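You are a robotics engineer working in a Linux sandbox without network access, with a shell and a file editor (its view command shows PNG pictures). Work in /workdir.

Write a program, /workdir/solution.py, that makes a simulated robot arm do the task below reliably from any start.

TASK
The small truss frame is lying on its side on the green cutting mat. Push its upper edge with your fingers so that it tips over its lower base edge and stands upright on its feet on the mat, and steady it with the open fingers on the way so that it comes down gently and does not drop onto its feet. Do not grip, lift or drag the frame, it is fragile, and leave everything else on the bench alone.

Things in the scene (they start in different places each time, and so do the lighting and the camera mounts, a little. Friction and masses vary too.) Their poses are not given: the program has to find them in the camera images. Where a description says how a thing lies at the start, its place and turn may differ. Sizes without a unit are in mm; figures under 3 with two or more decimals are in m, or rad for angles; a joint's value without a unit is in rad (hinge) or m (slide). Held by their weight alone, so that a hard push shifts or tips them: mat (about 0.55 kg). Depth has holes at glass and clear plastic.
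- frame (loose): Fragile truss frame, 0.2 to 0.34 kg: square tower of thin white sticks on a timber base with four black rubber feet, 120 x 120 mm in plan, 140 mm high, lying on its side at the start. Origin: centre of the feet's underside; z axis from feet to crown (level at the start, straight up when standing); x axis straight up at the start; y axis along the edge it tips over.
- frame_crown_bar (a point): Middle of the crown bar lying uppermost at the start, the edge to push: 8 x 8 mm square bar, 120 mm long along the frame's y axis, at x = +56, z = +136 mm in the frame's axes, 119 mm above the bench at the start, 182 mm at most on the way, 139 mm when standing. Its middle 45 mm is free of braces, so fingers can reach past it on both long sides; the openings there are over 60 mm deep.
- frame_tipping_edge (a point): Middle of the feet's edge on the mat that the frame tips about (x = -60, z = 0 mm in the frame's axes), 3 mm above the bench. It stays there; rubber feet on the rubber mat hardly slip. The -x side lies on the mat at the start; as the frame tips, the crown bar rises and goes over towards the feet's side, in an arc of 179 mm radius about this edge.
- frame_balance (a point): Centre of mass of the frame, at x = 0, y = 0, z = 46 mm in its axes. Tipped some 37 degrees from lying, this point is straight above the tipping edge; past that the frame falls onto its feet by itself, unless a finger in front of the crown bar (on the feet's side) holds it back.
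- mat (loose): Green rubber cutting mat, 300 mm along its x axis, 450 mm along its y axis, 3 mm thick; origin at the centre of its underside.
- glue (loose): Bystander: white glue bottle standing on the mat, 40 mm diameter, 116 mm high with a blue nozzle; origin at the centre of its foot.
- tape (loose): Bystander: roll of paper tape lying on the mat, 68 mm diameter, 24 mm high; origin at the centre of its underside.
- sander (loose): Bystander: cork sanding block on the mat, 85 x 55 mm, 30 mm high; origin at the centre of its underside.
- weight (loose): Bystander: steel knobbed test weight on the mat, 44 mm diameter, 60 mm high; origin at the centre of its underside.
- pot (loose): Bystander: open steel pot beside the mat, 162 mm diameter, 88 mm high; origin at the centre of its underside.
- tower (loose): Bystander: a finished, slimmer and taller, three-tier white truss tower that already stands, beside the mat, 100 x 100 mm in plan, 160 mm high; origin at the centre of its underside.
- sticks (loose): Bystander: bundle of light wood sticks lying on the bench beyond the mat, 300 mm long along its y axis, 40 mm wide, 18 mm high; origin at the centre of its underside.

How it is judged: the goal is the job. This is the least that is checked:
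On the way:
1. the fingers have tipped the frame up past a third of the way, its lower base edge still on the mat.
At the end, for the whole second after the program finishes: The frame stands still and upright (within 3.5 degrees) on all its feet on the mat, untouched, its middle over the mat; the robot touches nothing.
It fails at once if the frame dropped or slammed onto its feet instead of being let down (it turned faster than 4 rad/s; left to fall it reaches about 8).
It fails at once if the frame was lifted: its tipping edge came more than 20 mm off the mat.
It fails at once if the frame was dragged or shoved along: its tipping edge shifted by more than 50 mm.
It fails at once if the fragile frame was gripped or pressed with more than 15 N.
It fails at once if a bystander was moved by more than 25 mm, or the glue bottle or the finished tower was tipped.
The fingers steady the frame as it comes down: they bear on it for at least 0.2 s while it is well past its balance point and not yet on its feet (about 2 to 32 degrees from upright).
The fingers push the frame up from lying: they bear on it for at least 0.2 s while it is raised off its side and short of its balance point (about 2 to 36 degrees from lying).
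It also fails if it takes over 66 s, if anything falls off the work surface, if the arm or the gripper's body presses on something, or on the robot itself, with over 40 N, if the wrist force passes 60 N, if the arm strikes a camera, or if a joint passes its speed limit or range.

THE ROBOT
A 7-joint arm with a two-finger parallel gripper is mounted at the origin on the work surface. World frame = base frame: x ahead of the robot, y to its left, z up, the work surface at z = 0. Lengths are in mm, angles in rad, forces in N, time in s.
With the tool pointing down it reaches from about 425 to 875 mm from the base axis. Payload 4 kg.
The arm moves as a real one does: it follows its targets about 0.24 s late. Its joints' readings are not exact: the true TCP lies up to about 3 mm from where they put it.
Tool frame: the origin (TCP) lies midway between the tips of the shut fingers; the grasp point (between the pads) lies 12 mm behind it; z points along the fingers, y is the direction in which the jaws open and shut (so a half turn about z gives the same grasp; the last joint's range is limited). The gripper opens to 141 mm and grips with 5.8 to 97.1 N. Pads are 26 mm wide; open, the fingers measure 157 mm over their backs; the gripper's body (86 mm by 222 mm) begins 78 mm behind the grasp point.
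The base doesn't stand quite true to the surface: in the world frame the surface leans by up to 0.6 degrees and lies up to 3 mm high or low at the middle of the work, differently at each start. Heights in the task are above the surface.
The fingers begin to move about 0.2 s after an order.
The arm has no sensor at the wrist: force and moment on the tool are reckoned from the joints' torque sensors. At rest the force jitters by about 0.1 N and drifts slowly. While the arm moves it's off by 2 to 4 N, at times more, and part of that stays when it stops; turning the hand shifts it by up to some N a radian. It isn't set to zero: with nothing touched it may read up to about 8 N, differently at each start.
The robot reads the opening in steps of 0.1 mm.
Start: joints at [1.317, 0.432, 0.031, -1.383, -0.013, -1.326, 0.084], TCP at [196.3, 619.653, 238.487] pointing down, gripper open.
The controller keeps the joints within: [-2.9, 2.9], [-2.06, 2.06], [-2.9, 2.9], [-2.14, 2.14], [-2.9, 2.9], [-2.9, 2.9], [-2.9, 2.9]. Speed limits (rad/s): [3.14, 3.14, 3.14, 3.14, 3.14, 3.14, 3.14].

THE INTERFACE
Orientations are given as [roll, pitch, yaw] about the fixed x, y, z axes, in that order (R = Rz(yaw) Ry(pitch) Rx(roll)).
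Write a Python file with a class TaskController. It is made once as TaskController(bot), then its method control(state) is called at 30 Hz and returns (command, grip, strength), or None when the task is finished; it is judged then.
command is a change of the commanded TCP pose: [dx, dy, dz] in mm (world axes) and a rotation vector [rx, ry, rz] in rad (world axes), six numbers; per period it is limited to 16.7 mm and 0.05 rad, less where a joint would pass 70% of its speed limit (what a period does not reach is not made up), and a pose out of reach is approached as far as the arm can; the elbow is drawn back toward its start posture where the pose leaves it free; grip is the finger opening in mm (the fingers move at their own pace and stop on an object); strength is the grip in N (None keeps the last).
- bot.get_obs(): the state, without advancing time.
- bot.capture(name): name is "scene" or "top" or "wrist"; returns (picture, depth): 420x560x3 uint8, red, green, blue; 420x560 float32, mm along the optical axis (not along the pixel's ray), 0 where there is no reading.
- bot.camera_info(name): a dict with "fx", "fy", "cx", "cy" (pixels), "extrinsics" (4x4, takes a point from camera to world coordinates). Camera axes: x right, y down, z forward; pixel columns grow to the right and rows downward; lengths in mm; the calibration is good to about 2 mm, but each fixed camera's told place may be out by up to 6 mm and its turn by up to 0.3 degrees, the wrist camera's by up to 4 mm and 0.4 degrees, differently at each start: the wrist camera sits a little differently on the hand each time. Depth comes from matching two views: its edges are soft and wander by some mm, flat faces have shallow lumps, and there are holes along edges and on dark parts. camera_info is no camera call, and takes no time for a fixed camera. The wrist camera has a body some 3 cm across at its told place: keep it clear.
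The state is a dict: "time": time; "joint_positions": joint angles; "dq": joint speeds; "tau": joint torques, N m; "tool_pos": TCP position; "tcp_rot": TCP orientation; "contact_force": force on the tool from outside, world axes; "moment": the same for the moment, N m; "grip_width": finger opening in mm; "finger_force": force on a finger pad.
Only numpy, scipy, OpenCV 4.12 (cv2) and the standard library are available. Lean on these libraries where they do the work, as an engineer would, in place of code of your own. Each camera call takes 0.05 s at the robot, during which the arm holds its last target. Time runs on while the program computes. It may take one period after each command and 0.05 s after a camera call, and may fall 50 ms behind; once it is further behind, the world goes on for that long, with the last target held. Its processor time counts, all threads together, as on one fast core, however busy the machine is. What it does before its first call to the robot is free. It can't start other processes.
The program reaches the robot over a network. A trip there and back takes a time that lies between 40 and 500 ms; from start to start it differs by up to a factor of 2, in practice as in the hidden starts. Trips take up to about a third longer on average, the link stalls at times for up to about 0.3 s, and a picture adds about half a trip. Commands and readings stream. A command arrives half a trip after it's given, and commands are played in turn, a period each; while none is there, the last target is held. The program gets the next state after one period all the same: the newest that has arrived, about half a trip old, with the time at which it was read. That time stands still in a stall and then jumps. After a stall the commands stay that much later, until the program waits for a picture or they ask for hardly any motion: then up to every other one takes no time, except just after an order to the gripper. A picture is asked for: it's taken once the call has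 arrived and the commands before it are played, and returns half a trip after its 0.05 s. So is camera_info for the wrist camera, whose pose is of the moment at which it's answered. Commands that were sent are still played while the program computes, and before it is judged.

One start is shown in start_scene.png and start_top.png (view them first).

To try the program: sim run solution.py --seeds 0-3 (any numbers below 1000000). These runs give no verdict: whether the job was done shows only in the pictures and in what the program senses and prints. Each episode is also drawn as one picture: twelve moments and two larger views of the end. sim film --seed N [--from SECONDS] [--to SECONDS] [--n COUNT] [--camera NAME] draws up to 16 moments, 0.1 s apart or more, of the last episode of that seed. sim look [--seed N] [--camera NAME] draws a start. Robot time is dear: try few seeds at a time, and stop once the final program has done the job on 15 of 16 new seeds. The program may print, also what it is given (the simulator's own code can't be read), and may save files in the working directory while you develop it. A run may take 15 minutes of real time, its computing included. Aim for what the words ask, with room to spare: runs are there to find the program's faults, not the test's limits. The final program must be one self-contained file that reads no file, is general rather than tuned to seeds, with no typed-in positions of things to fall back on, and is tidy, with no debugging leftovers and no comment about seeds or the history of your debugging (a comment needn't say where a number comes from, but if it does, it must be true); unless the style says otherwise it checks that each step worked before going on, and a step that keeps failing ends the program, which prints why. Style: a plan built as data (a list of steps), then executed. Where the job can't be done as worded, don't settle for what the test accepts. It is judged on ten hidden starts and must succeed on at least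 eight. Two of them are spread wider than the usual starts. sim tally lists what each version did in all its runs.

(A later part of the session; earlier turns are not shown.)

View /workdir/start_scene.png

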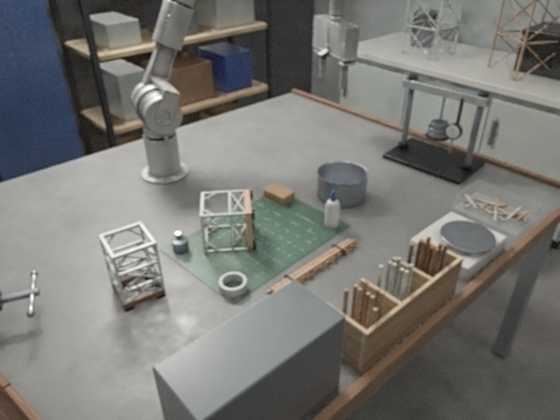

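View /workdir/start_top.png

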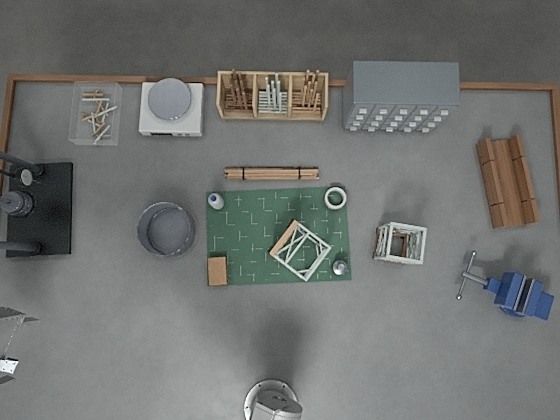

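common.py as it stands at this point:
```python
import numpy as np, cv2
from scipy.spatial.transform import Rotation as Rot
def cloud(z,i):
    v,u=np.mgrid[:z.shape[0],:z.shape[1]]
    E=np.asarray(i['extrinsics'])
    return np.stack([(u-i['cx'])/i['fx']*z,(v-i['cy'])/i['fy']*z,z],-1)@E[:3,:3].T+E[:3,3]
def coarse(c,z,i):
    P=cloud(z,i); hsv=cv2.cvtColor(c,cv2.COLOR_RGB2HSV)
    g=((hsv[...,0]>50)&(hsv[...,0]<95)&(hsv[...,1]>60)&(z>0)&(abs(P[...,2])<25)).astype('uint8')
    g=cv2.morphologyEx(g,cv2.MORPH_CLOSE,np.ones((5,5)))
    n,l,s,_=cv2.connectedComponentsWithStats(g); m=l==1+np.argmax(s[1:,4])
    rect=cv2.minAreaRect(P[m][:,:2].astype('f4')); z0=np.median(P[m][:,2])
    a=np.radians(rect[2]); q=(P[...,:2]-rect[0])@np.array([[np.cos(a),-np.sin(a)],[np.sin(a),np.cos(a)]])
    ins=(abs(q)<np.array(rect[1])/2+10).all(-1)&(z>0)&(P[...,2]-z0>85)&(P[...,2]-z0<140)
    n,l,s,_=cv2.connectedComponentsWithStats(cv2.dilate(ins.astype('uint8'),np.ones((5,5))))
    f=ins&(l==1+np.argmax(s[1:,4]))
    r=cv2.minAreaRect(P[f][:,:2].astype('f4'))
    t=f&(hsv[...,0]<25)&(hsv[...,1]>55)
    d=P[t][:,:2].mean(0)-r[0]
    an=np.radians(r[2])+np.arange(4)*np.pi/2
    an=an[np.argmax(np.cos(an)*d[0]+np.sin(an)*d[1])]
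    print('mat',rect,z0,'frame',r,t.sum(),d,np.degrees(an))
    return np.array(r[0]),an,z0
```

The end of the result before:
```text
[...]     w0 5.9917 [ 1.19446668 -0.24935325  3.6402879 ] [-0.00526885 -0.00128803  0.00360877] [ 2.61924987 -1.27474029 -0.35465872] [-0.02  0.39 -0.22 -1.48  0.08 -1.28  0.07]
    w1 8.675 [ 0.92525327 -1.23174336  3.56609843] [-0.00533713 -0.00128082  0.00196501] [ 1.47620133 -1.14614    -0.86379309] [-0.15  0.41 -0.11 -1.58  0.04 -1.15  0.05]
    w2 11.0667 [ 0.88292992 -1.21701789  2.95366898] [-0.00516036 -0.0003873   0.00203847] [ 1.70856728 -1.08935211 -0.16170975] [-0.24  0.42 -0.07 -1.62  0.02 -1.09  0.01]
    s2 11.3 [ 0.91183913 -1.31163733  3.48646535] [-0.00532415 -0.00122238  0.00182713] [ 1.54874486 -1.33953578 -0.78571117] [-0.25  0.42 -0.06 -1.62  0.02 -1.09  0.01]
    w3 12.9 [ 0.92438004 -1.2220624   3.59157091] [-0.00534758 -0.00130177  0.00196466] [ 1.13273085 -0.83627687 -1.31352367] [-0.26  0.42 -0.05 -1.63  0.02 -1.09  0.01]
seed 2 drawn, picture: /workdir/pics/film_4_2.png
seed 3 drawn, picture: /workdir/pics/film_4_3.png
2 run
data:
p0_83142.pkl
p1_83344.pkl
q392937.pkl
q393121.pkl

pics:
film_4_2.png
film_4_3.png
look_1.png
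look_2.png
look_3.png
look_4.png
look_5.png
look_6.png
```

```bash
cd /workdir; python3 -c "
from common import *
import pickle,glob
for k,f in enumerate(sorted(glob.glob('data/q*'))):
 d=pickle.load(open(f,'rb'))
 r=[]
 for n in ('w0','w1','w2','w3'):
  (c,z),i,_=d[n]
  P=cloud(z,i)
  h=cv2.applyColorMap(np.clip((P[...,2]+20)*255/200,0,255).astype('uint8'),cv2.COLORMAP_TURBO);h[z==0]=0
  r.append(np.vstack([c[...,::-1],h]))
 cv2.imwrite('v%d.png'%k,np.hstack(r))
"
```

View /workdir/v0.png

View /workdir/v1.png

View /workdir/pics/film_4_2.png

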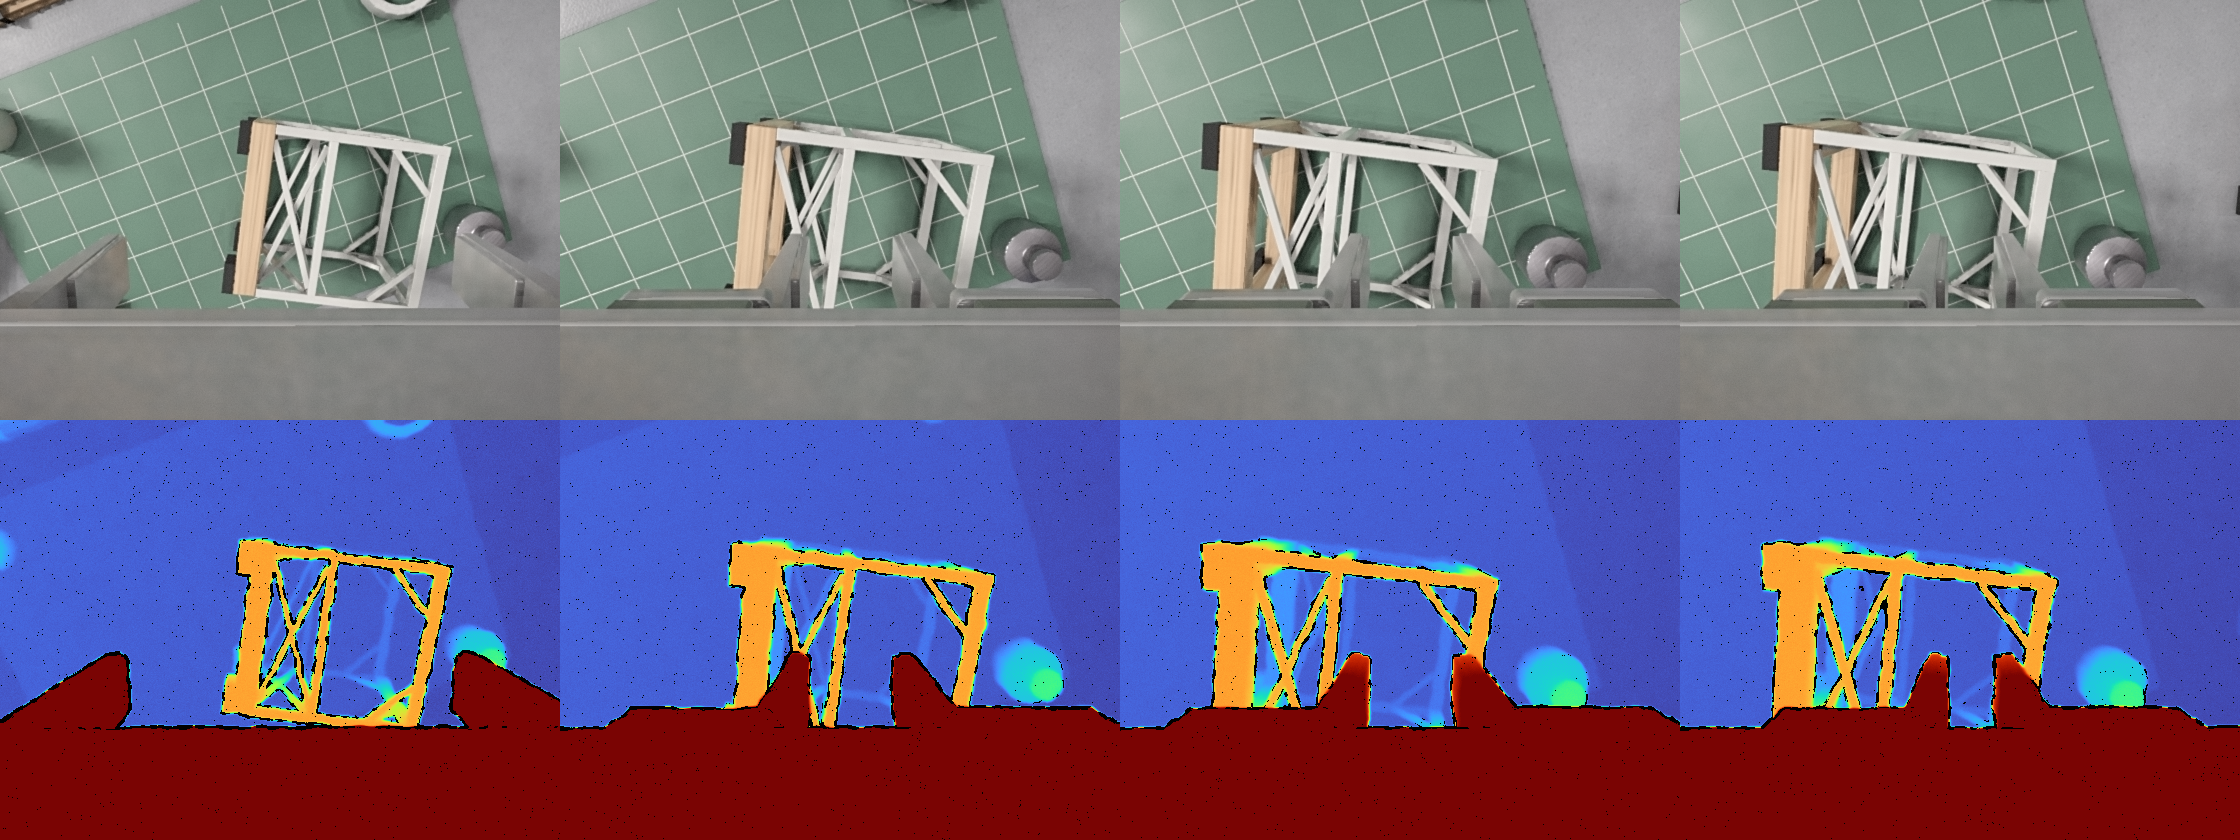

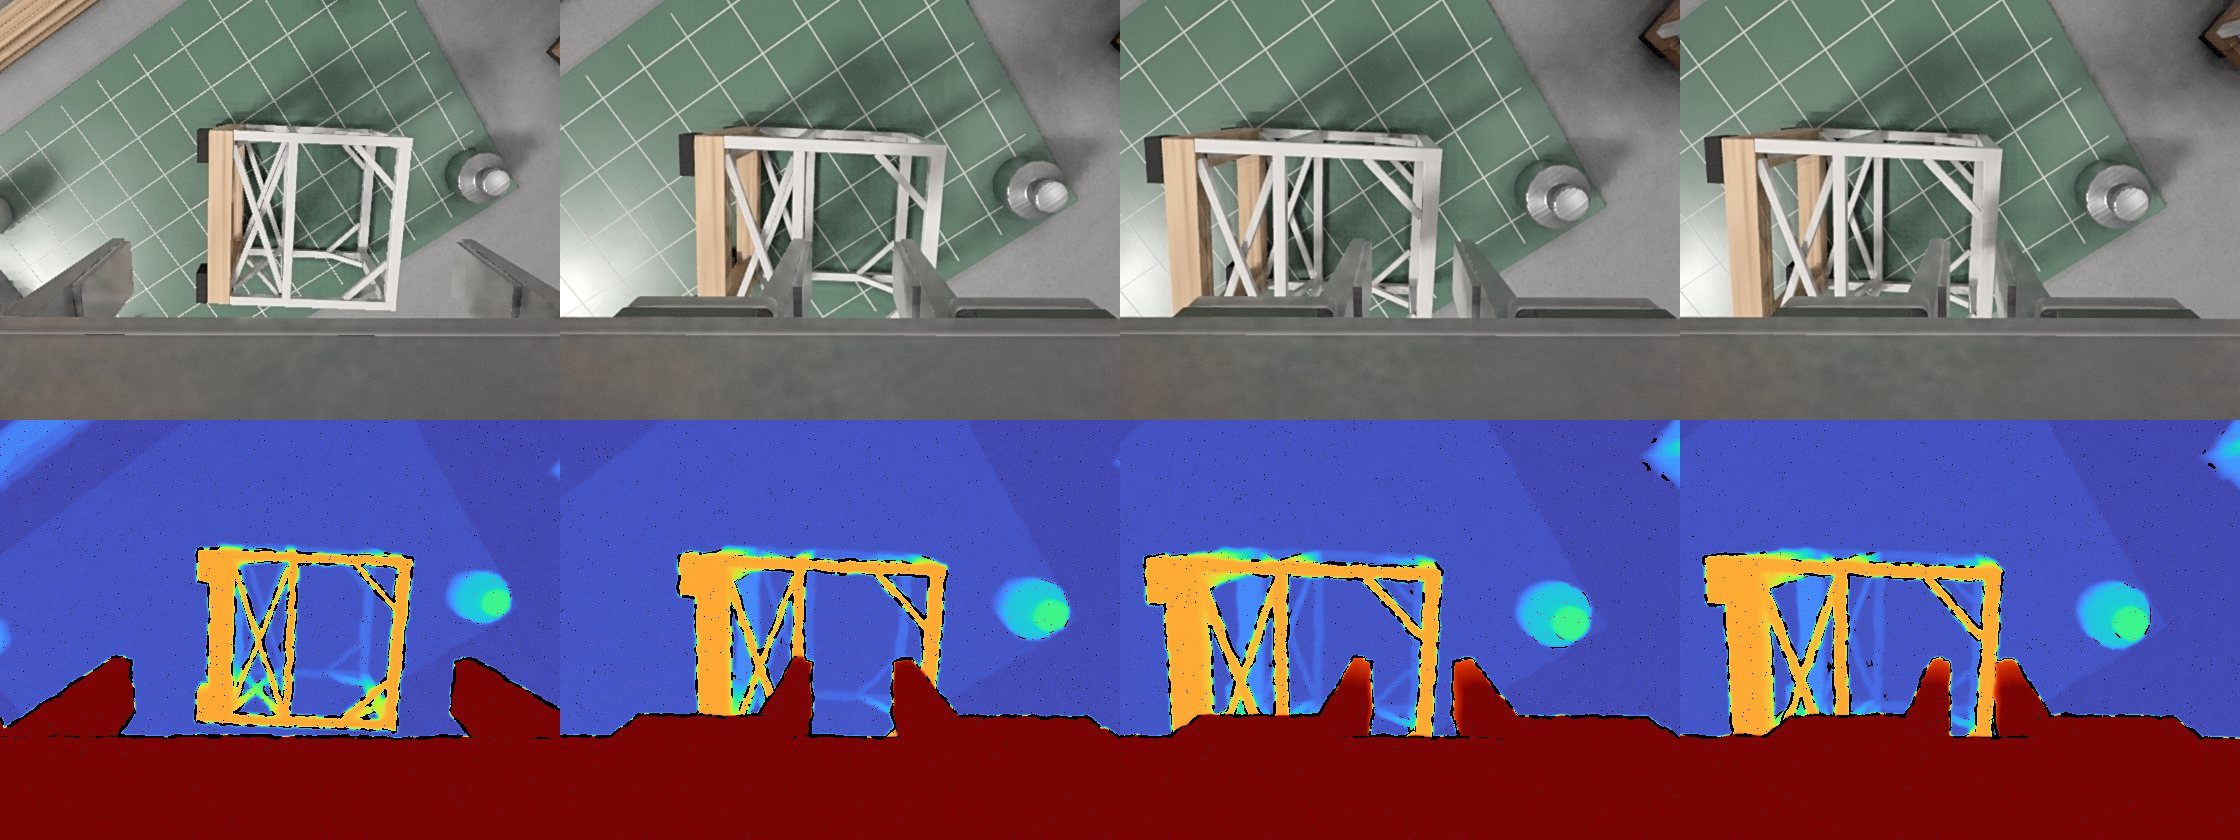

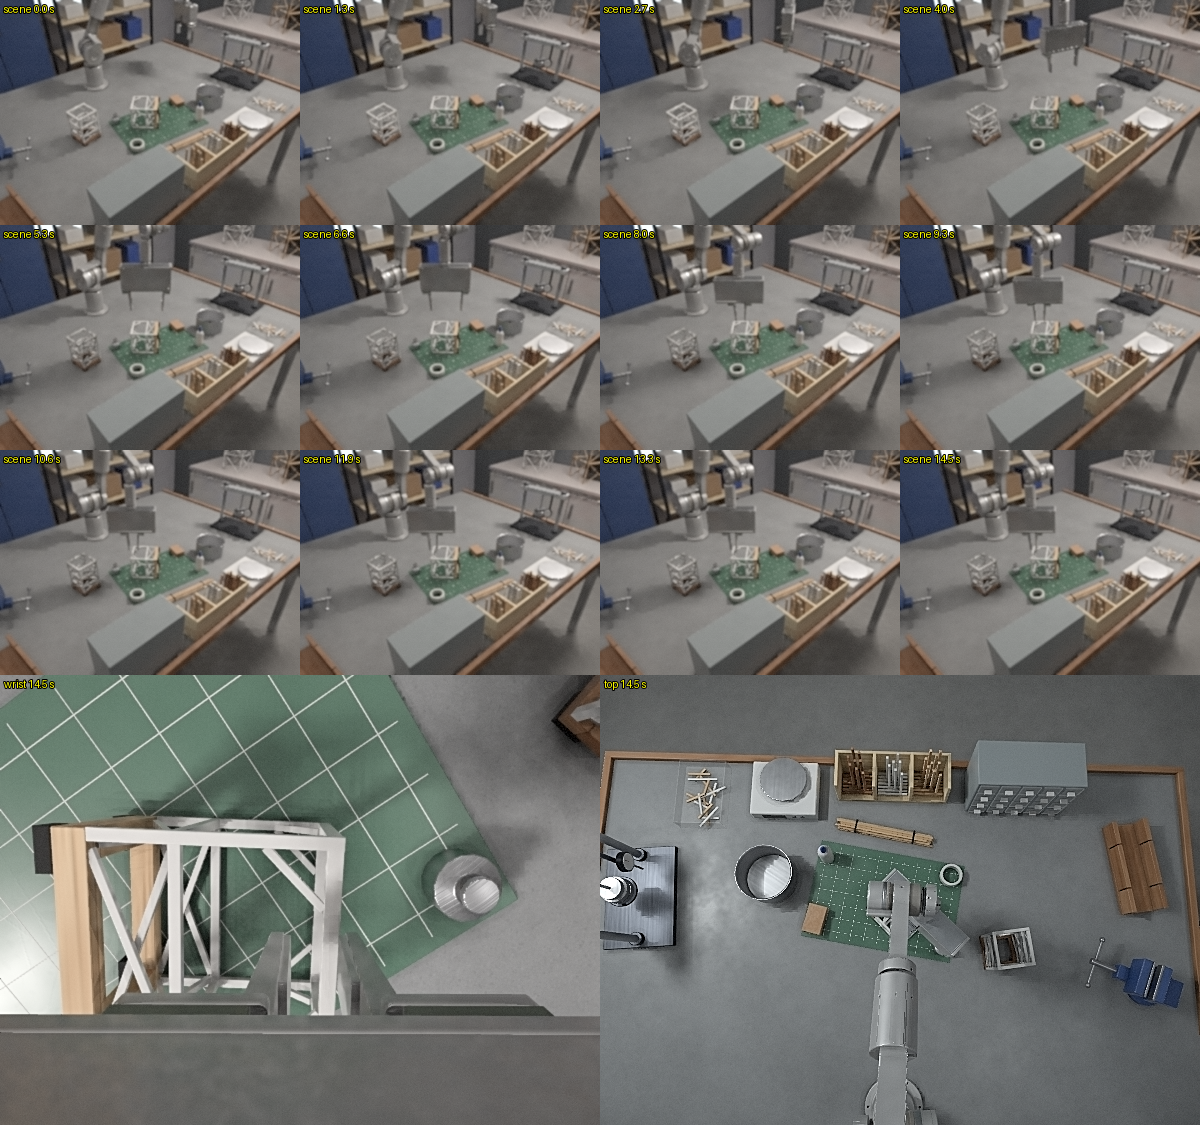

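```bash
cd /workdir; cat > an.py <<'E'
from common import *
import pickle,glob
np.set_printoptions(precision=2,suppress=True)
rows=[]
for k,f in enumerate(sorted(glob.glob('data/q*'))):
 d=pickle.load(open(f,'rb'))
 (c,z),i,st=d['w0']; P=cloud(z,i)
 m=(z>0)&(P[...,2]>116)&(P[...,2]<135)
 m=cv2.morphologyEx(m.astype('uint8'),cv2.MORPH_OPEN,np.ones((3,3)))>0
 r=cv2.minAreaRect(P[m][:,:2].astype('f4')); h=np.median(P[m][:,2]); print(r,h,np.median(P[50:100,150:300,2]))
 a=np.radians(r[2]); X,Y=np.meshgrid(np.arange(-80,80,.25),np.arange(-80,80,.25))
 W=np.stack([r[0][0]+X*np.cos(a)-Y*np.sin(a),r[0][1]+X*np.sin(a)+Y*np.cos(a),X*0+h],-1)
 E=i['extrinsics']; C=(W-E[:3,3])@E[:3,:3]
 mx,my=(C[...,0]/C[...,2]*i['fx']+i['cx']).astype('f4'),(C[...,1]/C[...,2]*i['fy']+i['cy']).astype('f4')
 o=cv2.remap(c[...,::-1].copy(),mx,my,cv2.INTER_CUBIC)
 for g in range(0,640,40): o[g,::4]=(0,0,255); o[::4,g]=(0,0,255)
 ims=[o]
 (c,z),i,st=d['w2']
 ims.append(cv2.resize(c[200:330,180:410,::-1],(1132,640),interpolation=cv2.INTER_CUBIC))
 rows.append(np.hstack(ims))
 for n in ('w0','w1','w2','w3'):
  (c,z),i,st=d[n]; R=Rot.from_euler('xyz',st['tcp_rot']).as_matrix()
  T=(cloud(z,i)-st['tool_pos'])@R
  print(n,'cam',(i['extrinsics'][:3,3]-st['tool_pos'])@R,st['grip_width'])
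  if n in('w2','w3'):
   for lo in range(-60,10,5):
    mm=(z>0)&(T[...,2]>lo)&(T[...,2]<=lo+5)&(abs(T[...,1])<50)&(abs(T[...,0])<25)
    s=''
    for sg in(-1,1):
     q=T[mm&(T[...,1]*sg>0)]
     if len(q)>5: s+=' n%d x %s y %s'%(len(q),np.percentile(q[:,0],[3,50,97]),np.percentile(q[:,1],[3,50,97]))
    print('  ',lo,s)
cv2.imwrite('v.png',np.vstack(rows))
E
python3 an.py
```

View /workdir/v.png

```text
((561.8317260742188, -184.4031982421875), (139.59042358398438, 120.67050170898438), 64.46504974365234) 120.23041799499407 1.5192422360721025
w0 cam [  65.9    -5.3  -196.71] 140.452
w1 cam [  65.89   -5.3  -196.71] 35.964
w2 cam [  65.9    -5.3  -196.71] 35.964
   -60  n376 x [ 4.24 11.04 13.38] y [-28.26 -20.39 -18.09] n408 x [ 4.04  9.88 13.25] y [17.91 20.55 27.85]
   -55  n262 x [ 3.24 12.32 13.3 ] y [-28.69 -20.12 -17.65] n304 x [ 2.83 11.91 13.13] y [17.5  19.92 28.15]
   -50  n202 x [ 1.74 12.64 13.25] y [-28.12 -21.64 -17.66] n267 x [ 1.08 12.25 13.27] y [17.43 19.95 27.87]
   -45  n173 x [-0.1  12.41 13.43] y [-28.12 -21.7  -17.6 ] n238 x [-1.46 12.41 13.33] y [17.42 19.8  29.08]
   -40  n172 x [-2.1  11.92 13.42] y [-28.26 -21.03 -17.63] n212 x [-3.79 12.04 13.24] y [17.29 18.71 26.92]
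   -35  n160 x [-4.51 11.99 13.37] y [-27.16 -20.03 -17.64] n205 x [-5.72 11.44 13.09] y [17.3 18.7 29.2]
   -30  n148 x [-5.23 12.35 13.13] y [-28.41 -20.25 -17.78] n208 x [-6.89 11.42 13.01] y [17.38 18.22 28.42]
   -25  n141 x [-5.27 12.41 13.17] y [-27.86 -19.8  -17.84] n177 x [-8.37 11.74 13.21] y [17.39 18.3  27.77]
   -20  n112 x [-10.86  12.76  13.29] y [-28.68 -20.89 -17.91] n172 x [-10.4    9.95  13.12] y [17.45 18.41 32.41]
   -15  n109 x [-9.47 12.47 13.32] y [-27.63 -19.77 -17.98] n119 x [-8.54 11.68 13.05] y [17.48 18.52 26.95]
   -10  n54 x [-7.51 12.49 13.23] y [-38.78 -23.17 -18.23] n77 x [-11.81  11.24  12.71] y [17.78 20.22 34.62]
   -5  n39 x [-15.83   8.6   12.49] y [-30.97 -19.08 -18.18] n49 x [-11.84   4.84  11.89] y [18.09 18.72 37.93]
   0  n19 x [-15.49   2.78  11.26] y [-38.54 -22.68 -18.61] n26 x [-11.42   6.93  11.06] y [18.76 21.18 35.9 ]
   5  n26 x [-20.08  -2.77   9.2 ] y [-40.03 -19.48 -19.08] n20 x [-11.53   0.88   9.28] y [19.16 20.99 37.02]
w3 cam [  65.89   -5.3  -196.71] 19.979999999999997
   -60  n358 x [ 4.32 11.35 13.27] y [-20.23 -12.41 -10.2 ] n398 x [ 3.82 10.54 13.41] y [ 9.96 12.57 19.72]
   -55  n254 x [ 4.08 12.5  13.36] y [-32.67 -13.12  -9.69] n303 x [ 2.92 12.22 13.69] y [ 9.68 12.73 20.35]
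   -50  n189 x [ 1.73 12.69 13.31] y [-26.18 -14.16  -9.57] n222 x [ 1.42 12.75 13.77] y [ 9.6  13.14 20.15]
   -45  n150 x [ 2.94 12.62 13.17] y [-20.68 -13.65  -9.6 ] n197 x [-1.7  12.23 13.57] y [ 9.52 12.47 21.48]
   -40  n135 x [-3.34 12.53 13.06] y [-21.64 -14.26  -9.73] n183 x [-2.19 12.19 13.25] y [ 9.61 12.52 23.  ]
   -35  n120 x [ 6.79 12.58 13.15] y [-20.3  -15.16 -10.2 ] n168 x [-4.73 12.08 13.03] y [ 9.53 11.9  20.5 ]
   -30  n135 x [-4.37 12.69 13.47] y [-19.2  -13.97  -9.66] n157 x [-6.76 12.32 13.04] y [ 9.6  11.98 20.34]
   -25  n109 x [-4.09 12.72 13.73] y [-20.72 -13.82  -9.75] n146 x [-6.91 12.11 13.05] y [ 9.62 12.22 21.16]
   -20  n81 x [-9.31 12.71 13.56] y [-25.52 -14.05  -9.85] n126 x [-10.61  12.23  13.18] y [ 9.63 11.68 20.54]
   -15  n73 x [-8.7  12.27 13.26] y [-47.85 -13.58 -10.01] n99 x [-10.5   12.04  13.06] y [ 9.72 13.09 23.9 ]
   -10  n43 x [-9.8  12.08 13.15] y [-26.6  -14.93 -10.11] n68 x [-12.53   9.95  12.88] y [ 9.86 11.35 19.98]
   -5  n23 x [-11.59  11.18  12.43] y [-41.51 -15.22 -10.25] n33 x [-11.75   7.8   11.72] y [10.18 11.63 23.71]
   0  n19 x [-14.26 -10.49   9.86] y [-40.48 -17.38  -9.99] n20 x [-22.07   5.12  11.22] y [ 7.86 17.08 26.29]
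   5  n26 x [-15.3   -1.89   9.35] y [-41.13 -16.12 -10.06] n18 x [-16.52  -3.27   8.98] y [10.63 12.59 27.8 ]
((534.1419067382812, -3.1530838012695312), (139.3207244873047, 119.83222198486328), 44.39027786254883) 118.90272732882198 -1.7753317796551187
w0 cam [  65.9    -5.3  -196.71] 140.452
w1 cam [  65.89   -5.3  -196.71] 35.964
w2 cam [  65.89   -5.3  -196.71] 35.964
   -60  n227 x [ 1.44  9.79 10.45] y [-28.19 -23.02 -19.5 ] n250 x [ 0.08  9.66 10.4 ] y [19.78 23.31 34.25]
   -55  n494 x [-0.53  7.15 10.48] y [-28.13 -19.65 -17.15] n537 x [-1.06  6.09 10.14] y [18.32 20.57 28.88]
   -50  n231 x [-2.16  9.26 10.34] y [-30.27 -20.06 -16.64] n269 x [-2.91  9.   10.18] y [17.98 20.63 28.87]
   -45  n190 x [-3.94  9.36 10.18] y [-27.88 -20.42 -16.58] n241 x [-5.22  9.1  10.38] y [17.98 20.61 28.59]
   -40  n181 x [-5.99  9.11 10.08] y [-27.78 -19.9  -16.57] n209 x [-6.78  8.76 10.33] y [18.08 20.47 29.99]
   -35  n176 x [-8.6   9.22 10.1 ] y [-26.46 -19.87 -16.61] n211 x [-8.9   8.04 10.01] y [18.09 19.1  29.85]
   -30  n163 x [-8.76  9.3  10.47] y [-26.4  -20.31 -16.68] n205 x [-10.81   8.37  10.06] y [18.09 19.26 27.2 ]
   -25  n124 x [-9.8   9.24 10.5 ] y [-27.87 -20.09 -16.73] n213 x [-10.95   8.22  10.18] y [17.95 18.81 29.21]
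   -20  n131 x [-13.8    9.15  10.53] y [-26.61 -19.71 -16.7 ] n183 x [-15.1    7.91  10.1 ] y [17.8  18.71 28.6 ]
   -15  n98 x [-12.83   9.48  10.71] y [-26.79 -20.5  -17.16] n152 x [-13.85   7.96   9.97] y [17.87 18.81 27.29]
   -10  n85 x [-14.62   9.3   10.66] y [-28.24 -20.1  -17.11] n101 x [-18.44   8.81   9.89] y [18.01 20.07 27.77]
   -5  n49 x [-14.41   8.31  10.39] y [-27.61 -19.76 -17.2 ] n60 x [-21.57   3.11   9.69] y [15.06 19.33 38.88]
   0  n29 x [-23.76   6.74   9.23] y [-29.82 -19.55 -17.6 ] n31 x [-18.25   4.43   8.35] y [18.94 21.3  46.25]
   5  n11 x [-20.27   1.36   8.39] y [-32.51 -25.18 -17.93] n22 x [-21.74  -5.65   6.44] y [19.39 20.19 35.46]
w3 cam [  65.9    -5.3  -196.71] 19.979999999999997
   -60  n199 x [ 1.53  9.65 10.19] y [-20.82 -15.04 -11.84] n221 x [1.17 9.41 9.95] y [11.84 15.47 21.56]
   -55  n412 x [-0.41  7.34 10.07] y [-19.15 -11.35  -9.43] n488 x [-0.7   6.64  9.99] y [10.2  12.53 20.62]
   -50  n194 x [ 0.83  9.56 10.23] y [-21.83 -13.84  -9.18] n247 x [-1.58  9.04 10.04] y [ 9.9  13.49 21.52]
   -45  n174 x [-2.61  9.59 10.27] y [-20.31 -13.71  -9.25] n220 x [-4.08  9.22  9.94] y [ 9.87 13.61 22.9 ]
   -40  n169 x [-3.12  9.76 10.46] y [-20.64 -13.92  -9.07] n208 x [-5.9   9.15 10.04] y [ 9.88 12.85 20.74]
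   -35  n126 x [-4.36  9.8  10.35] y [-19.38 -13.56  -9.16] n178 x [-8.27  8.95  9.92] y [ 9.93 12.6  22.64]
   -30  n119 x [-4.68  9.66 10.36] y [-20.46 -13.33  -9.31] n163 x [-8.3   8.9   9.95] y [ 9.91 12.78 23.08]
   -25  n116 x [-6.33  9.79 10.57] y [-21.3  -13.36  -9.45] n173 x [-11.08   9.11  10.27] y [10.02 12.85 20.9 ]
   -20  n98 x [-12.93   9.81  10.47] y [-18.97 -12.54  -9.14] n160 x [-17.41   8.97  10.45] y [ 2.26 12.56 22.08]
   -15  n73 x [-12.3    9.89  10.44] y [-19.58 -12.85  -9.19] n107 x [-14.01   9.1   10.43] y [10.02 12.6  20.21]
   -10  n66 x [-15.98   9.54  10.21] y [-21.87 -13.    -9.23] n98 x [-14.6    8.77  10.15] y [10.08 12.14 26.26]
   -5  n43 x [-10.41   8.16  10.04] y [-22.98 -12.72  -9.38] n42 x [-11.37   7.25   9.54] y [10.24 11.28 20.29]
   0  n15 x [-17.41   5.51   8.37] y [-18.82 -10.3   -9.46] n37 x [-11.09   1.71   8.  ] y [10.41 11.3  30.4 ]
   5  n15 x [-14.94   6.2    8.02] y [-33.39 -13.48  -9.58] n18 x [-11.78   5.85   7.52] y [10.8  13.62 19.72]
```

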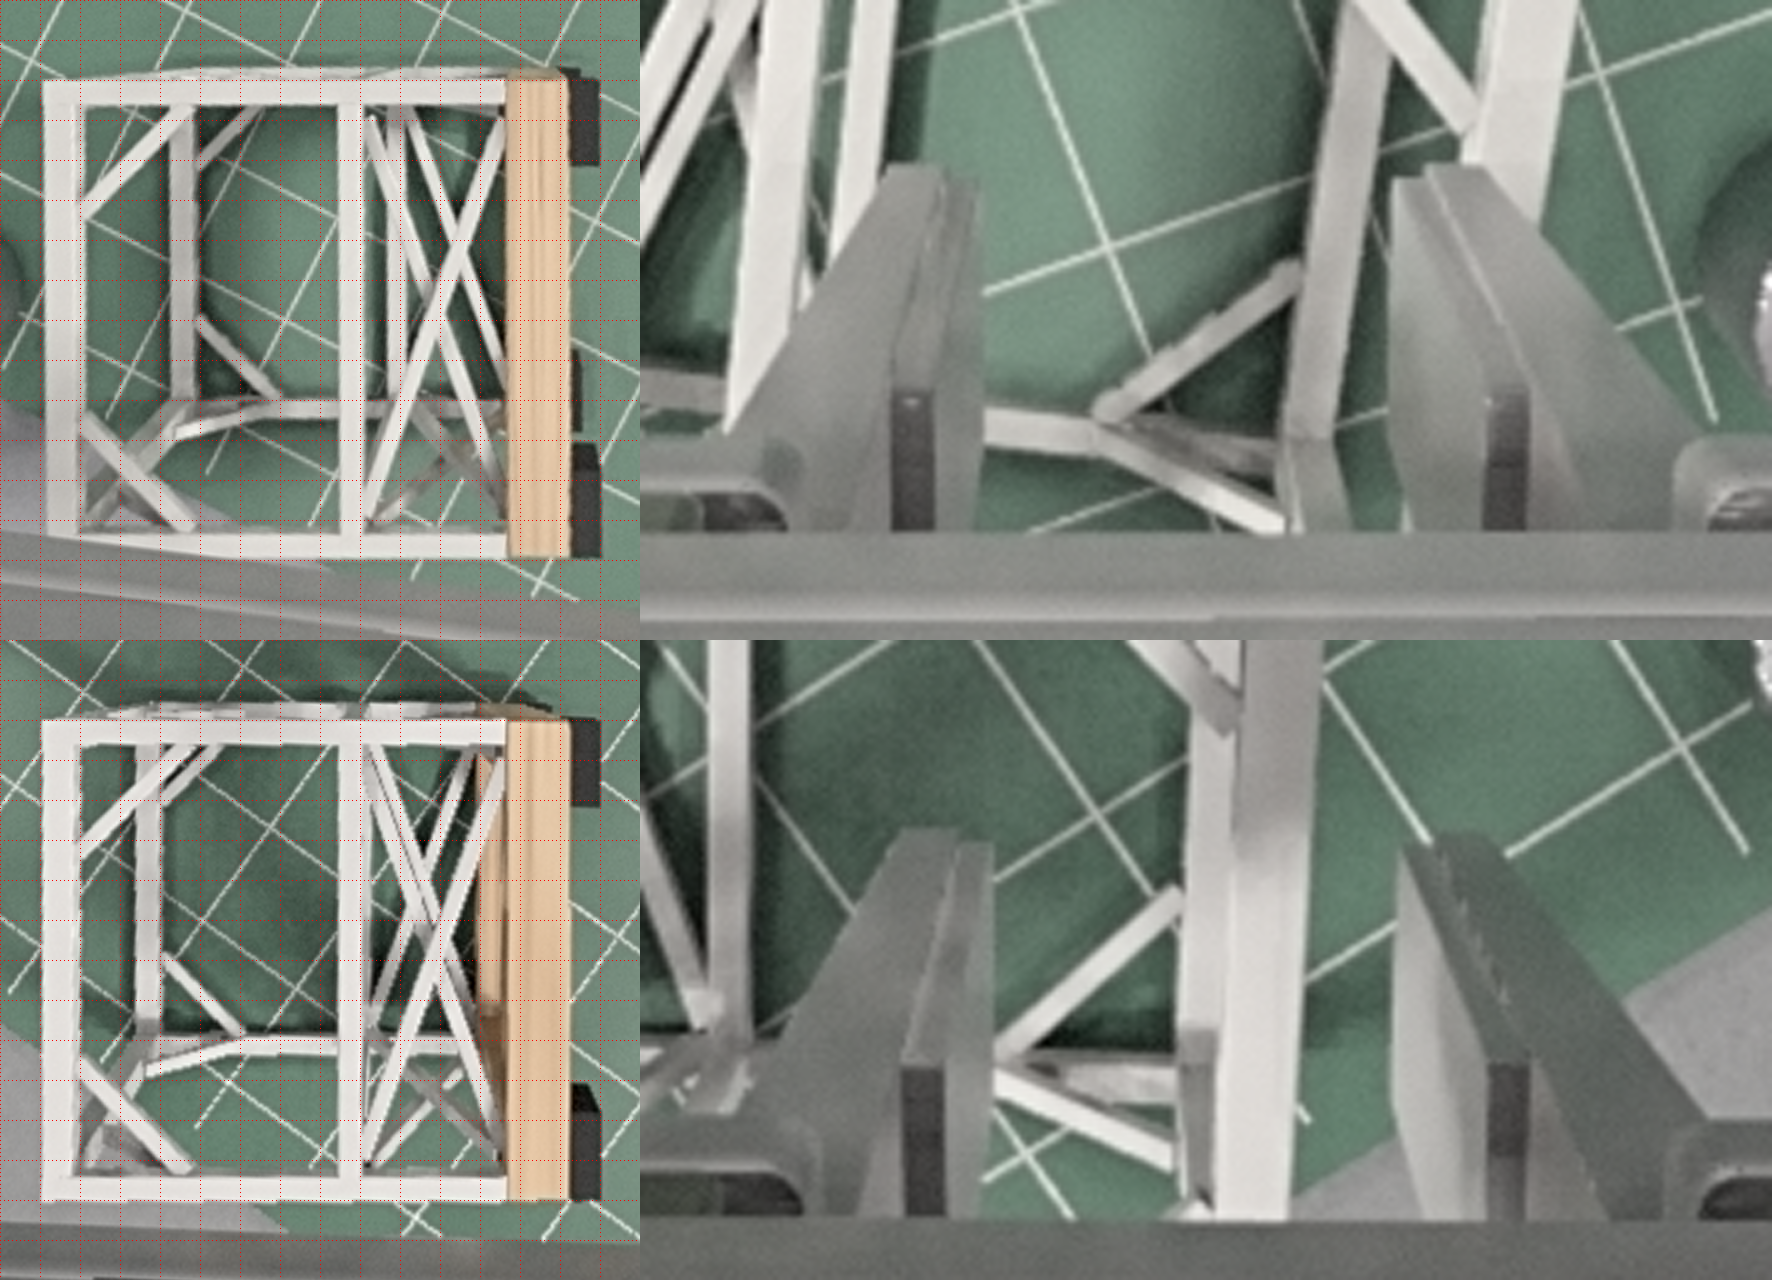

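```bash
cd /workdir; cat > solution.py <<'E'
"""Stand a lying truss frame on its feet without gripping it.

The hand points down and its open fingers straddle the upper crown bar, with
play on both sides. The hand then follows the bar's arc about the tipping edge:
the rear finger pushes the frame up to its balance point, and from there the
front finger lets it down. PLAN lists the steps; TaskController executes them.
Lengths are in mm, angles in rad, forces in N, times in s.
"""
from collections import Counter, namedtuple
from dataclasses import dataclass, replace

import cv2
import numpy as np
from scipy import ndimage, optimize
from scipy.spatial.transform import Rotation

RATE = 30.0
UP = np.array([0.0, 0.0, 1.0])

# The frame, in its own axes.
HALF_WIDTH = 60.0
HEIGHT = 140.0
CROWN_BAR = np.array([56.0, 0.0, 136.0])
BAR_HALF = 4.0
TIPPING_EDGE = np.array([-60.0, 0.0, 0.0])
BALANCE = np.radians(37.5)
UPRIGHT = np.pi / 2

# The hand.
PAD_HALF = 13.0
WIDE_GAP = 36.0            # opening for going over the bar and coming off it
NARROW_GAP = 20.0          # opening while tipping; the bar's diagonal is 11.3
STRENGTH = 6.0
HOVER = 24.0               # fingertips above the bar's axis before going down
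# Fingertips below the bar's axis. The reach shrinks on the way, so that the pads
# slide upward on the bar and friction cannot wedge the frame against the mat.
REACH_LYING, REACH_UPRIGHT = 30.0, 18.0
CHECK_TILT = np.radians(27.0)
FORCE_LIMIT = 9.0

MIN_MATCH = 0.6            # share of the depth points that must lie on the model
MAX_TRIES = 3


class StepFailed(Exception):
    """A step did not have the effect it should have had."""


def require(condition, reason):
    if not condition:
        raise StepFailed(reason)


# ---------------------------------------------------------------- frame model

@dataclass(frozen=True)
class FramePose:
    edge: np.ndarray       # middle of the tipping edge
    heading: float         # direction in which the frame tips over
    tilt: float = 0.0      # 0 lying, UPRIGHT standing

    @property
    def forward(self):
        return np.array([np.cos(self.heading), np.sin(self.heading), 0.0])

    @property
    def axes(self):
        c, s = np.cos(self.tilt), np.sin(self.tilt)
        x, z = c * UP + s * self.forward, s * UP - c * self.forward
        return np.column_stack([x, np.cross(z, x), z])

    @property
    def bar(self):
        return self.to_world(CROWN_BAR)

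    @property
    def middle(self):
        return self.to_world(np.array([0.0, 0.0, HEIGHT / 2]))

    def to_world(self, points):
        return (points - TIPPING_EDGE) @ self.axes.T + self.edge

    def to_local(self, points):
        return (points - self.edge) @ self.axes + TIPPING_EDGE


class FrameModel:
    """The truss as a 1 mm grid of distances to its surface."""

    # One side: (y, z) of both ends, width in the side's plane, thickness.
    SIDE = [((49, 0), (49, 8), 22, 22),        # foot
            ((0, 16), (60, 16), 16, 20),       # timber base
            ((56, 24), (56, 140), 7, 8),       # post
            ((0, 63), (60, 63), 7, 7),         # middle rail
            ((0, 136), (60, 136), 8, 8),       # crown bar
            ((53, 24), (-53, 60), 4, 5),       # cross brace
            ((25, 132), (53, 104), 4, 5)]      # knee brace
    CORNER = np.array([-80.0, -80.0, -20.0])

    def __init__(self):
        x = np.arange(-80.0, 81.0)
        yz = np.stack(np.meshgrid(x, np.arange(-20.0, 161.0), indexing="ij"), -1)
        signed = np.full((len(x),) + yz.shape[:2], np.inf, np.float32)
        for a, b, width, thickness in self.SIDE:
            a, b = np.array(a, float), np.array(b, float)
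            length = np.linalg.norm(b - a)
            along = (b - a) / length
            offset = yz - (a + b) / 2
            outside = np.broadcast_arrays(
                abs(abs(x) - HALF_WIDTH + thickness / 2)[:, None, None] - thickness / 2,
                abs(offset @ along) - length / 2,
                abs(offset @ [-along[1], along[0]]) - width / 2)
            box = (np.linalg.norm(np.maximum(outside, 0), axis=0)
                   + np.minimum(np.max(outside, axis=0), 0))
            signed = np.minimum(signed, box)
        signed = np.minimum(signed, signed[:, ::-1])
        self.field = np.minimum(signed, signed.transpose(1, 0, 2))

    def distance(self, local):
        """Signed distance from the truss of points given in its axes."""
        return ndimage.map_coordinates(self.field, (local - self.CORNER).T,
                                       order=1, mode="nearest")

    def match(self, pose, points, tolerance=2.5):
        return np.mean(abs(self.distance(pose.to_local(points))) < tolerance)

    def search_lying(self, points, timber, mat_level):
        """Slide and turn the upper side's outline over a plan view of the points."""
        cell, half = 3.0, 33
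        origin = points[:, :2].min(0) - cell * (half + 1)
        index = np.round((points[:, :2] - origin) / cell).astype(int)
        plan = np.zeros((*(index.max(0) + half + 2), 2), np.float32)
        plan[index[:, 0], index[:, 1], 0] = 1
        plan[index[timber, 0], index[timber, 1], 1] = 1
        steps = cell * np.arange(-half, half + 1)
        y, z = np.meshgrid(steps, HEIGHT / 2 - steps)
        side = np.column_stack([np.full(y.size, HALF_WIDTH - 1), y.ravel(), z.ravel()])
        near = np.clip(1 - self.distance(side) / 6, 0, 1).reshape(y.shape)
        outline = np.dstack([near, near * (z < 28)]).astype(np.float32)
        best = (-np.inf, None, None)
        for degrees in range(0, 360, 4):
            turn = cv2.getRotationMatrix2D((half, half), degrees, 1)
            score = cv2.matchTemplate(plan, cv2.warpAffine(outline, turn, y.shape),
                                      cv2.TM_CCORR)
            _, top, _, (column, row) = cv2.minMaxLoc(score)
            if top > best[0]:
                best = (top, np.array([row, column]) + half, np.radians(degrees))
        pose = FramePose(np.append(origin + cell * best[1], mat_level), best[2])
        return replace(pose, edge=pose.edge + pose.forward * HEIGHT / 2)

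    def refine(self, pose, points, free_tilt=False):
        """Robust least-squares fit from a nearby pose; returns the pose and its match."""
        points = points[(abs(pose.to_local(points) - [0, 0, HEIGHT / 2])
                         < [HALF_WIDTH + 12, HALF_WIDTH + 12, HEIGHT / 2 + 12]).all(1)]
        require(len(points) > 200, "the frame is not where it was expected")
        points = points[::1 + len(points) // 2500]

        def moved(v):
            return FramePose(pose.edge + v[:3], pose.heading + v[3] / 100,
                             pose.tilt + (v[4] / 100 if free_tilt else 0.0))

        fit = optimize.least_squares(lambda v: self.distance(moved(v).to_local(points)),
                                     np.zeros(4 + free_tilt), loss="cauchy", max_nfev=25,
                                     ftol=1e-4)
        return moved(fit.x), self.match(moved(fit.x), points)

    def measure_tilt(self, pose, points):
        """Fit the frame at whatever tilt it has about its known tipping edge."""
        points = points[np.linalg.norm(points - pose.edge, axis=1) < 215]
        require(len(points) > 200, "the frame is not in view")
        sample = points[::1 + len(points) // 1000]
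        guess = max((replace(pose, tilt=t) for t in np.linspace(0, UPRIGHT, 61)),
                    key=lambda p: self.match(p, sample, 4.0))
        return self.refine(guess, points, free_tilt=True)


# --------------------------------------------------------------------- vision

View = namedtuple("View", "points valid hsv")


def take_view(bot, camera):
    picture, depth = bot.capture(camera)
    info = bot.camera_info(camera)
    to_world = np.asarray(info["extrinsics"], np.float32)
    rows, columns = np.indices(depth.shape, dtype=np.float32)
    points = np.dstack([(columns - info["cx"]) / info["fx"] * depth,
                        (rows - info["cy"]) / info["fy"] * depth, depth])
    return View(cv2.transform(points.astype(np.float32), to_world[:3]), depth > 0,
                cv2.cvtColor(picture, cv2.COLOR_RGB2HSV))


def green_pixels(view):
    return (view.valid & (abs(view.points[..., 2]) < 25)
            & (cv2.inRange(view.hsv, (50, 60, 25), (95, 255, 255)) > 0))


def timber_pixels(view):
    return cv2.inRange(view.hsv, (4, 50, 50), (28, 255, 255)) > 0


def over_mat(view, margin=25.0):
    """Mask of the pixels whose points lie over the largest green patch."""
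    green = green_pixels(view)
    joined = cv2.morphologyEx(green.astype(np.uint8), cv2.MORPH_CLOSE, np.ones((5, 5)))
    count, labels, stats, _ = cv2.connectedComponentsWithStats(joined)
    require(count > 1, "the mat is not in view")
    mat = green & (labels == 1 + np.argmax(stats[1:, cv2.CC_STAT_AREA]))
    centre, size, degrees = cv2.minAreaRect(view.points[mat][:, :2].copy())
    axes = Rotation.from_euler("z", degrees, degrees=True).as_matrix()[:2, :2]
    offset = abs((view.points[..., :2] - centre) @ axes)
    return view.valid & (offset < np.array(size) / 2 + margin).all(-1)


def mat_level(view):
    green = green_pixels(view)
    require(green.sum() > 500, "the mat is not in view")
    return float(np.median(view.points[green][:, 2]))


def mount_error(in_tool, gap):
    """How far the wrist camera misplaces the fingers across the hand (tool axes)."""
    x, y, z = in_tool.T
    fingers = (z > -45) & (z < -15) & (abs(x) < 25) & (abs(abs(y) - gap / 2 - 4) < 12)
    left, right = fingers & (y > 0), fingers & (y < 0)
    require(min(left.sum(), right.sum()) > 100, "the wrist camera does not see the fingers")
    error = np.array([np.percentile(x[fingers], 75) - PAD_HALF,
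                      (np.percentile(y[left], 10) + np.percentile(y[right], 90)) / 2, 0.0])
    require(np.linalg.norm(error) < 8, "the fingers are not where they should be in the picture")
    return error


# --------------------------------------------------------------------- motion

def hand_pose(position, frame):
    """Pointing down, jaws across the bar, wrist camera on the side away from the base."""
    azimuth = np.arctan2(frame.edge[1], frame.edge[0])
    yaw = azimuth + (frame.heading - azimuth) % np.pi - np.pi / 2
    return np.array([*position, np.pi, 0.0, yaw])


def arc_pose(frame, tilt):
    """Hand pose that holds the frame at this tilt: with the rear pad short of the
    balance point, with the front pad past it."""
    play = NARROW_GAP / 2 - BAR_HALF * (np.cos(tilt) + np.sin(tilt))
    lead = np.interp(tilt, [BALANCE, BALANCE + 0.2], [play, -play])
    reach = np.interp(tilt, [0, UPRIGHT], [REACH_LYING, REACH_UPRIGHT])
    return hand_pose(replace(frame, tilt=tilt).bar + lead * frame.forward - reach * UP, frame)


def eased(duration):
    """Progress from 0 to 1, one value per period, starting and ending at rest."""
    count = max(int(duration * RATE), 8)
    return (1 - np.cos(np.pi * np.arange(1, count + 1) / count)) / 2


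class Arm:
    """Motions as generators of commands. Poses are [x, y, z, roll, pitch, yaw]."""

    def __init__(self, bot):
        self.bot = bot
        self.state = bot.get_obs()
        self.target = self.pose
        self.gap = WIDE_GAP

    @property
    def pose(self):
        pose = np.concatenate([self.state["tool_pos"], self.state["tcp_rot"]])
        pose[3] %= 2 * np.pi
        return pose

    @property
    def axes(self):
        return Rotation.from_euler("xyz", self.state["tcp_rot"]).as_matrix()

    def follow(self, poses, guarded=False):
        rest_force = np.array(self.state["contact_force"])
        over = 0
        for pose in poses:
            turn = (Rotation.from_euler("xyz", pose[3:])
                    * Rotation.from_euler("xyz", self.target[3:]).inv())
            command = np.concatenate([pose[:3] - self.target[:3], turn.as_rotvec()])
            self.target = pose
            yield command
            force = np.linalg.norm(self.state["contact_force"] - rest_force)
            over = over + 1 if force > FORCE_LIMIT else 0
            require(not guarded or over < 3, f"the hand met a force of {force:.0f} N")

    def line(self, goal, speed, guarded=False):
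        start, change = self.target, goal - self.target
        duration = max(np.linalg.norm(change[:3]) / speed, abs(change[5]) / 0.6)
        yield from self.follow((start + s * change for s in eased(duration)), guarded)

    def swing(self, goal, speed):
        """Go round the base, keeping the hand's distance from it."""
        def polar(pose):
            return np.array([np.hypot(*pose[:2]), np.arctan2(pose[1], pose[0]), *pose[2:]])

        start = polar(self.target)
        change = polar(goal) - start
        duration = max(np.linalg.norm(goal[:3] - self.target[:3]) / speed,
                       abs(change[5]) / 0.6, 0.6)
        path = (start + s * change for s in eased(duration))
        yield from self.follow(np.array([p[0] * np.cos(p[1]), p[0] * np.sin(p[1]), *p[2:]])
                               for p in path)

    def settle(self):
        """Wait until the commands are played and the arm and fingers are at rest."""
        for _ in range(10):
            yield np.zeros(6)
        self.bot.camera_info("wrist")      # answered once the commands before it are played
        self.state = mark = self.bot.get_obs()
        for _ in range(int(2 * RATE)):
            yield np.zeros(6)
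            if (np.linalg.norm(self.state["tool_pos"] - mark["tool_pos"]) > 0.3
                    or abs(self.state["grip_width"] - mark["grip_width"]) > 0.3):
                mark = self.state
            elif self.state["time"] - mark["time"] > 0.15:
                break
        miss = np.linalg.norm(self.pose[:3] - self.target[:3])
        self.target = self.pose
        return miss

    def set_gap(self, gap):
        self.gap = gap
        for _ in range(10):
            yield np.zeros(6)


# ---------------------------------------------------------------------- steps

class Job:
    """The actions and checks that the plan is made of. Actions yield commands;
    both raise StepFailed when something is wrong."""

    def __init__(self, model, arm):
        self.model, self.arm = model, arm
        self.frame = None      # pose of the frame as it lies
        self.tilt = 0.0        # how far along the arc the hand has been sent

    def wrist_view(self):
        """Wrist picture, corrected by where it shows the fingers and with the hand masked."""
        view = take_view(self.arm.bot, "wrist")
        axes, gap = self.arm.axes.astype(np.float32), self.arm.state["grip_width"]
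        in_tool = (view.points - self.arm.pose[:3].astype(np.float32)) @ axes
        error = mount_error(in_tool[view.valid], gap)
        x, y, z = np.moveaxis(in_tool - error.astype(np.float32), -1, 0)
        hand = (z < -45) | ((z < 10) & (abs(x) < PAD_HALF + 6) & (abs(y) < gap / 2 + 16))
        return View(view.points - (axes @ error).astype(np.float32), view.valid & ~hand, view.hsv)

    def search(self, view, region):
        level = mat_level(view)
        upper = region & (abs(view.points[..., 2] - level - 2 * HALF_WIDTH + 5) < 18)
        require(upper.sum() > 100, "nothing on the mat is as high as the lying frame")
        return self.model.search_lying(view.points[upper], timber_pixels(view)[upper], level)

    def raised_points(self, view):
        return view.points[view.valid & (view.points[..., 2] > self.frame.edge[2] + 40)]

    def measure(self):
        view = self.wrist_view()
        seen, match = self.model.measure_tilt(self.frame, self.raised_points(view))
        require(match > MIN_MATCH, f"the picture fits the frame poorly ({match:.0%})")
        return seen

    def require_straddled(self, seen):
        x, y, z = (seen.bar - self.arm.pose[:3]) @ self.arm.axes
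        require(abs(x) < 7 and abs(y) < self.arm.state["grip_width"] / 2 and z < -8,
                f"the bar is not between the pads (at {x:.0f}, {y:.0f}, {z:.0f} in tool axes)")

    def arc(self, goal, turn_rate):
        start = self.tilt
        for s in eased(abs(goal - start) / turn_rate):
            self.tilt = start + s * (goal - start)
            yield arc_pose(self.frame, self.tilt)

    # Actions

    def go_to_viewpoint(self):
        goal = hand_pose(self.frame.middle + 180 * UP, self.frame)
        goal[:2] -= 35 * np.array([np.cos(goal[5]), np.sin(goal[5])])
        yield from self.arm.swing(goal, 250)
        yield from self.arm.settle()

    def hover_over_bar(self):
        yield from self.arm.line(hand_pose(self.frame.bar + HOVER * UP, self.frame), 90)
        yield from self.arm.settle()

    def straddle_bar(self):
        yield from self.arm.line(hand_pose(self.frame.bar + HOVER * UP, self.frame), 20)
        yield from self.arm.line(hand_pose(self.frame.bar - REACH_LYING * UP, self.frame),
                                 30, guarded=True)
        yield from self.arm.settle()

    def push_up(self):
        yield from self.arm.set_gap(NARROW_GAP)
        yield from self.arm.line(arc_pose(self.frame, 0.0), 10, guarded=True)
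        yield from self.arm.follow(self.arc(CHECK_TILT, 0.15), guarded=True)
        yield from self.arm.settle()

    def let_down(self):
        yield from self.arm.follow(self.arc(UPRIGHT, 0.15), guarded=True)
        clear = hand_pose(replace(self.frame, tilt=UPRIGHT).bar - REACH_UPRIGHT * UP, self.frame)
        yield from self.arm.line(clear, 8, guarded=True)
        yield from self.arm.settle()

    def withdraw(self):
        yield from self.arm.set_gap(WIDE_GAP)
        yield from self.arm.line(self.arm.target + [0, 0, 90, 0, 0, 0], 60)
        yield from self.arm.settle()

    def lay_back(self):
        yield from self.arm.follow(self.arc(0.0, 0.2))
        yield from self.arm.line(hand_pose(self.frame.bar - REACH_LYING * UP, self.frame), 10)
        yield from self.withdraw()

    # Checks

    def find_frame(self):
        view = take_view(self.arm.bot, "top")
        self.frame = self.search(view, over_mat(view))

    def survey_frame(self):
        view = self.wrist_view()
        nearby = np.linalg.norm(view.points[..., :2] - self.frame.middle[:2], axis=-1) < 150
        self.frame = self.search(view, view.valid & nearby)
        self.frame, match = self.model.refine(self.frame, self.raised_points(view))
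        require(match > MIN_MATCH, f"the picture fits the frame poorly ({match:.0%})")

    def check_aligned(self):
        frame, match = self.model.refine(self.frame, self.raised_points(self.wrist_view()))
        require(match > MIN_MATCH, f"the picture fits the frame poorly ({match:.0%})")
        self.frame = frame
        miss = hand_pose(frame.bar, frame) - self.arm.pose
        require(np.hypot(*miss[:2]) < 5 and abs(miss[5]) < 0.05, "the hand is not over the bar")

    def check_straddled(self):
        self.require_straddled(self.measure())

    def check_raised(self):
        seen = self.measure()
        require(abs(seen.tilt - CHECK_TILT) < np.radians(6),
                f"the frame is tilted by {np.degrees(seen.tilt):.0f} degrees")
        self.require_straddled(seen)

    def check_upright(self):
        seen = self.measure()
        off = np.degrees(abs(seen.tilt - UPRIGHT))
        if off > 2.5:
            self.frame = replace(seen, tilt=0.0)
        require(off <= 2.5, f"the frame is {off:.0f} degrees from upright")


# If a step fails, its `recover` action runs and the plan resumes at `resume`
# (by default the step itself).
Step = namedtuple("Step", "name action check recover resume", defaults=(None, None))

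PLAN = [
    Step("find", None, Job.find_frame),
    Step("survey", Job.go_to_viewpoint, Job.survey_frame),
    Step("align", Job.hover_over_bar, Job.check_aligned),
    Step("straddle", Job.straddle_bar, Job.check_straddled, Job.withdraw, "survey"),
    Step("push up", Job.push_up, Job.check_raised, Job.lay_back, "survey"),
    Step("let down", Job.let_down, Job.check_upright),
    Step("withdraw", Job.withdraw, Job.check_upright),
]


class TaskController:
    def __init__(self, bot):
        model = FrameModel()
        self.arm = Arm(bot)
        self.commands = self.execute(PLAN, Job(model, self.arm))

    @staticmethod
    def execute(plan, job):
        names = [step.name for step in plan]
        failures = Counter()
        index = 0
        while index < len(plan):
            step = plan[index]
            try:
                if step.action:
                    yield from step.action(job)
                step.check(job)
                index += 1
            except StepFailed as reason:
                failures[step.name] += 1
                print(f"Step '{step.name}' failed: {reason}.")
                if step.recover:
                    yield from step.recover(job)
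                if failures[step.name] == MAX_TRIES:
                    print(f"Giving up: step '{step.name}' failed {MAX_TRIES} times.")
                    return
                index = names.index(step.resume or step.name)
        print("The frame stands upright and the hand is clear.")

    def control(self, state):
        self.arm.state = state
        command = next(self.commands, None)
        return None if command is None else (command, self.arm.gap, STRENGTH)
E
cat > off.py <<'E'
from solution import *
import pickle,glob,time
np.set_printoptions(precision=2,suppress=True)
t=time.time(); M=FrameModel(); print(time.time()-t)
class B:
    def __init__(s,e,st): s.e=e; s.st=st
    def capture(s,n): return s.e[0]
    def camera_info(s,n): return s.e[1]
    def get_obs(s): return s.st
r0=M.refine
def r(*a,**k):
    o=r0(*a,**k); print('   match',round(o[1],2),o[0].edge,np.degrees([o[0].heading,o[0].tilt])); return o
M.refine=r
for f in sorted(glob.glob('data/[pq]*')):
    d=pickle.load(open(f,'rb')); j=Job(M,Arm(B(d['top'],d.get('st') or d['top'][2])))
    t=time.time(); j.find_frame(); print(f,j.frame.edge,np.degrees(j.frame.heading),time.time()-t)
    if 'w1' in d:
        for k,fn in(('w1',j.survey_frame),('w2',j.check_aligned),('w3',j.measure)):
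            j.arm=Arm(B(d[k],d[k][2])); t=time.time()
            try: fn()
            except StepFailed as e: print(e)
            print(k,time.time()-t)
E
python3 off.py
```

```text
0.7226083278656006
data/p0_83142.pkl [556.72 -10.5    4.8 ] 92.0 0.13915657997131348
data/p1_83344.pkl [550.5  -11.19   9.49] 96.00000000000001 0.1379694938659668
data/q392937.pkl [ 596.62 -127.9     3.77] 64.0 0.1523282527923584
the mat is not in view
w1 0.013002872467041016
   match 0.84 [ 593.46 -121.81    1.47] [63.94  0.  ]
the hand is not over the bar
w2 0.024137258529663086
   match 0.86 [ 593.68 -120.09    1.16] [64.1 -0.6]
w3 0.02920246124267578
data/q393121.pkl [596.33  46.64   3.97] 44.0 0.15236496925354004
   match 0.84 [587.45  44.8   -0.83] [44.25  0.  ]
w1 0.13669919967651367
   match 0.86 [587.76  45.05  -1.13] [44.44  0.  ]
the hand is not over the bar
w2 0.015682220458984375
   match 0.87 [587.49  44.9   -1.1 ] [44.48  0.01]
w3 0.025508880615234375
```

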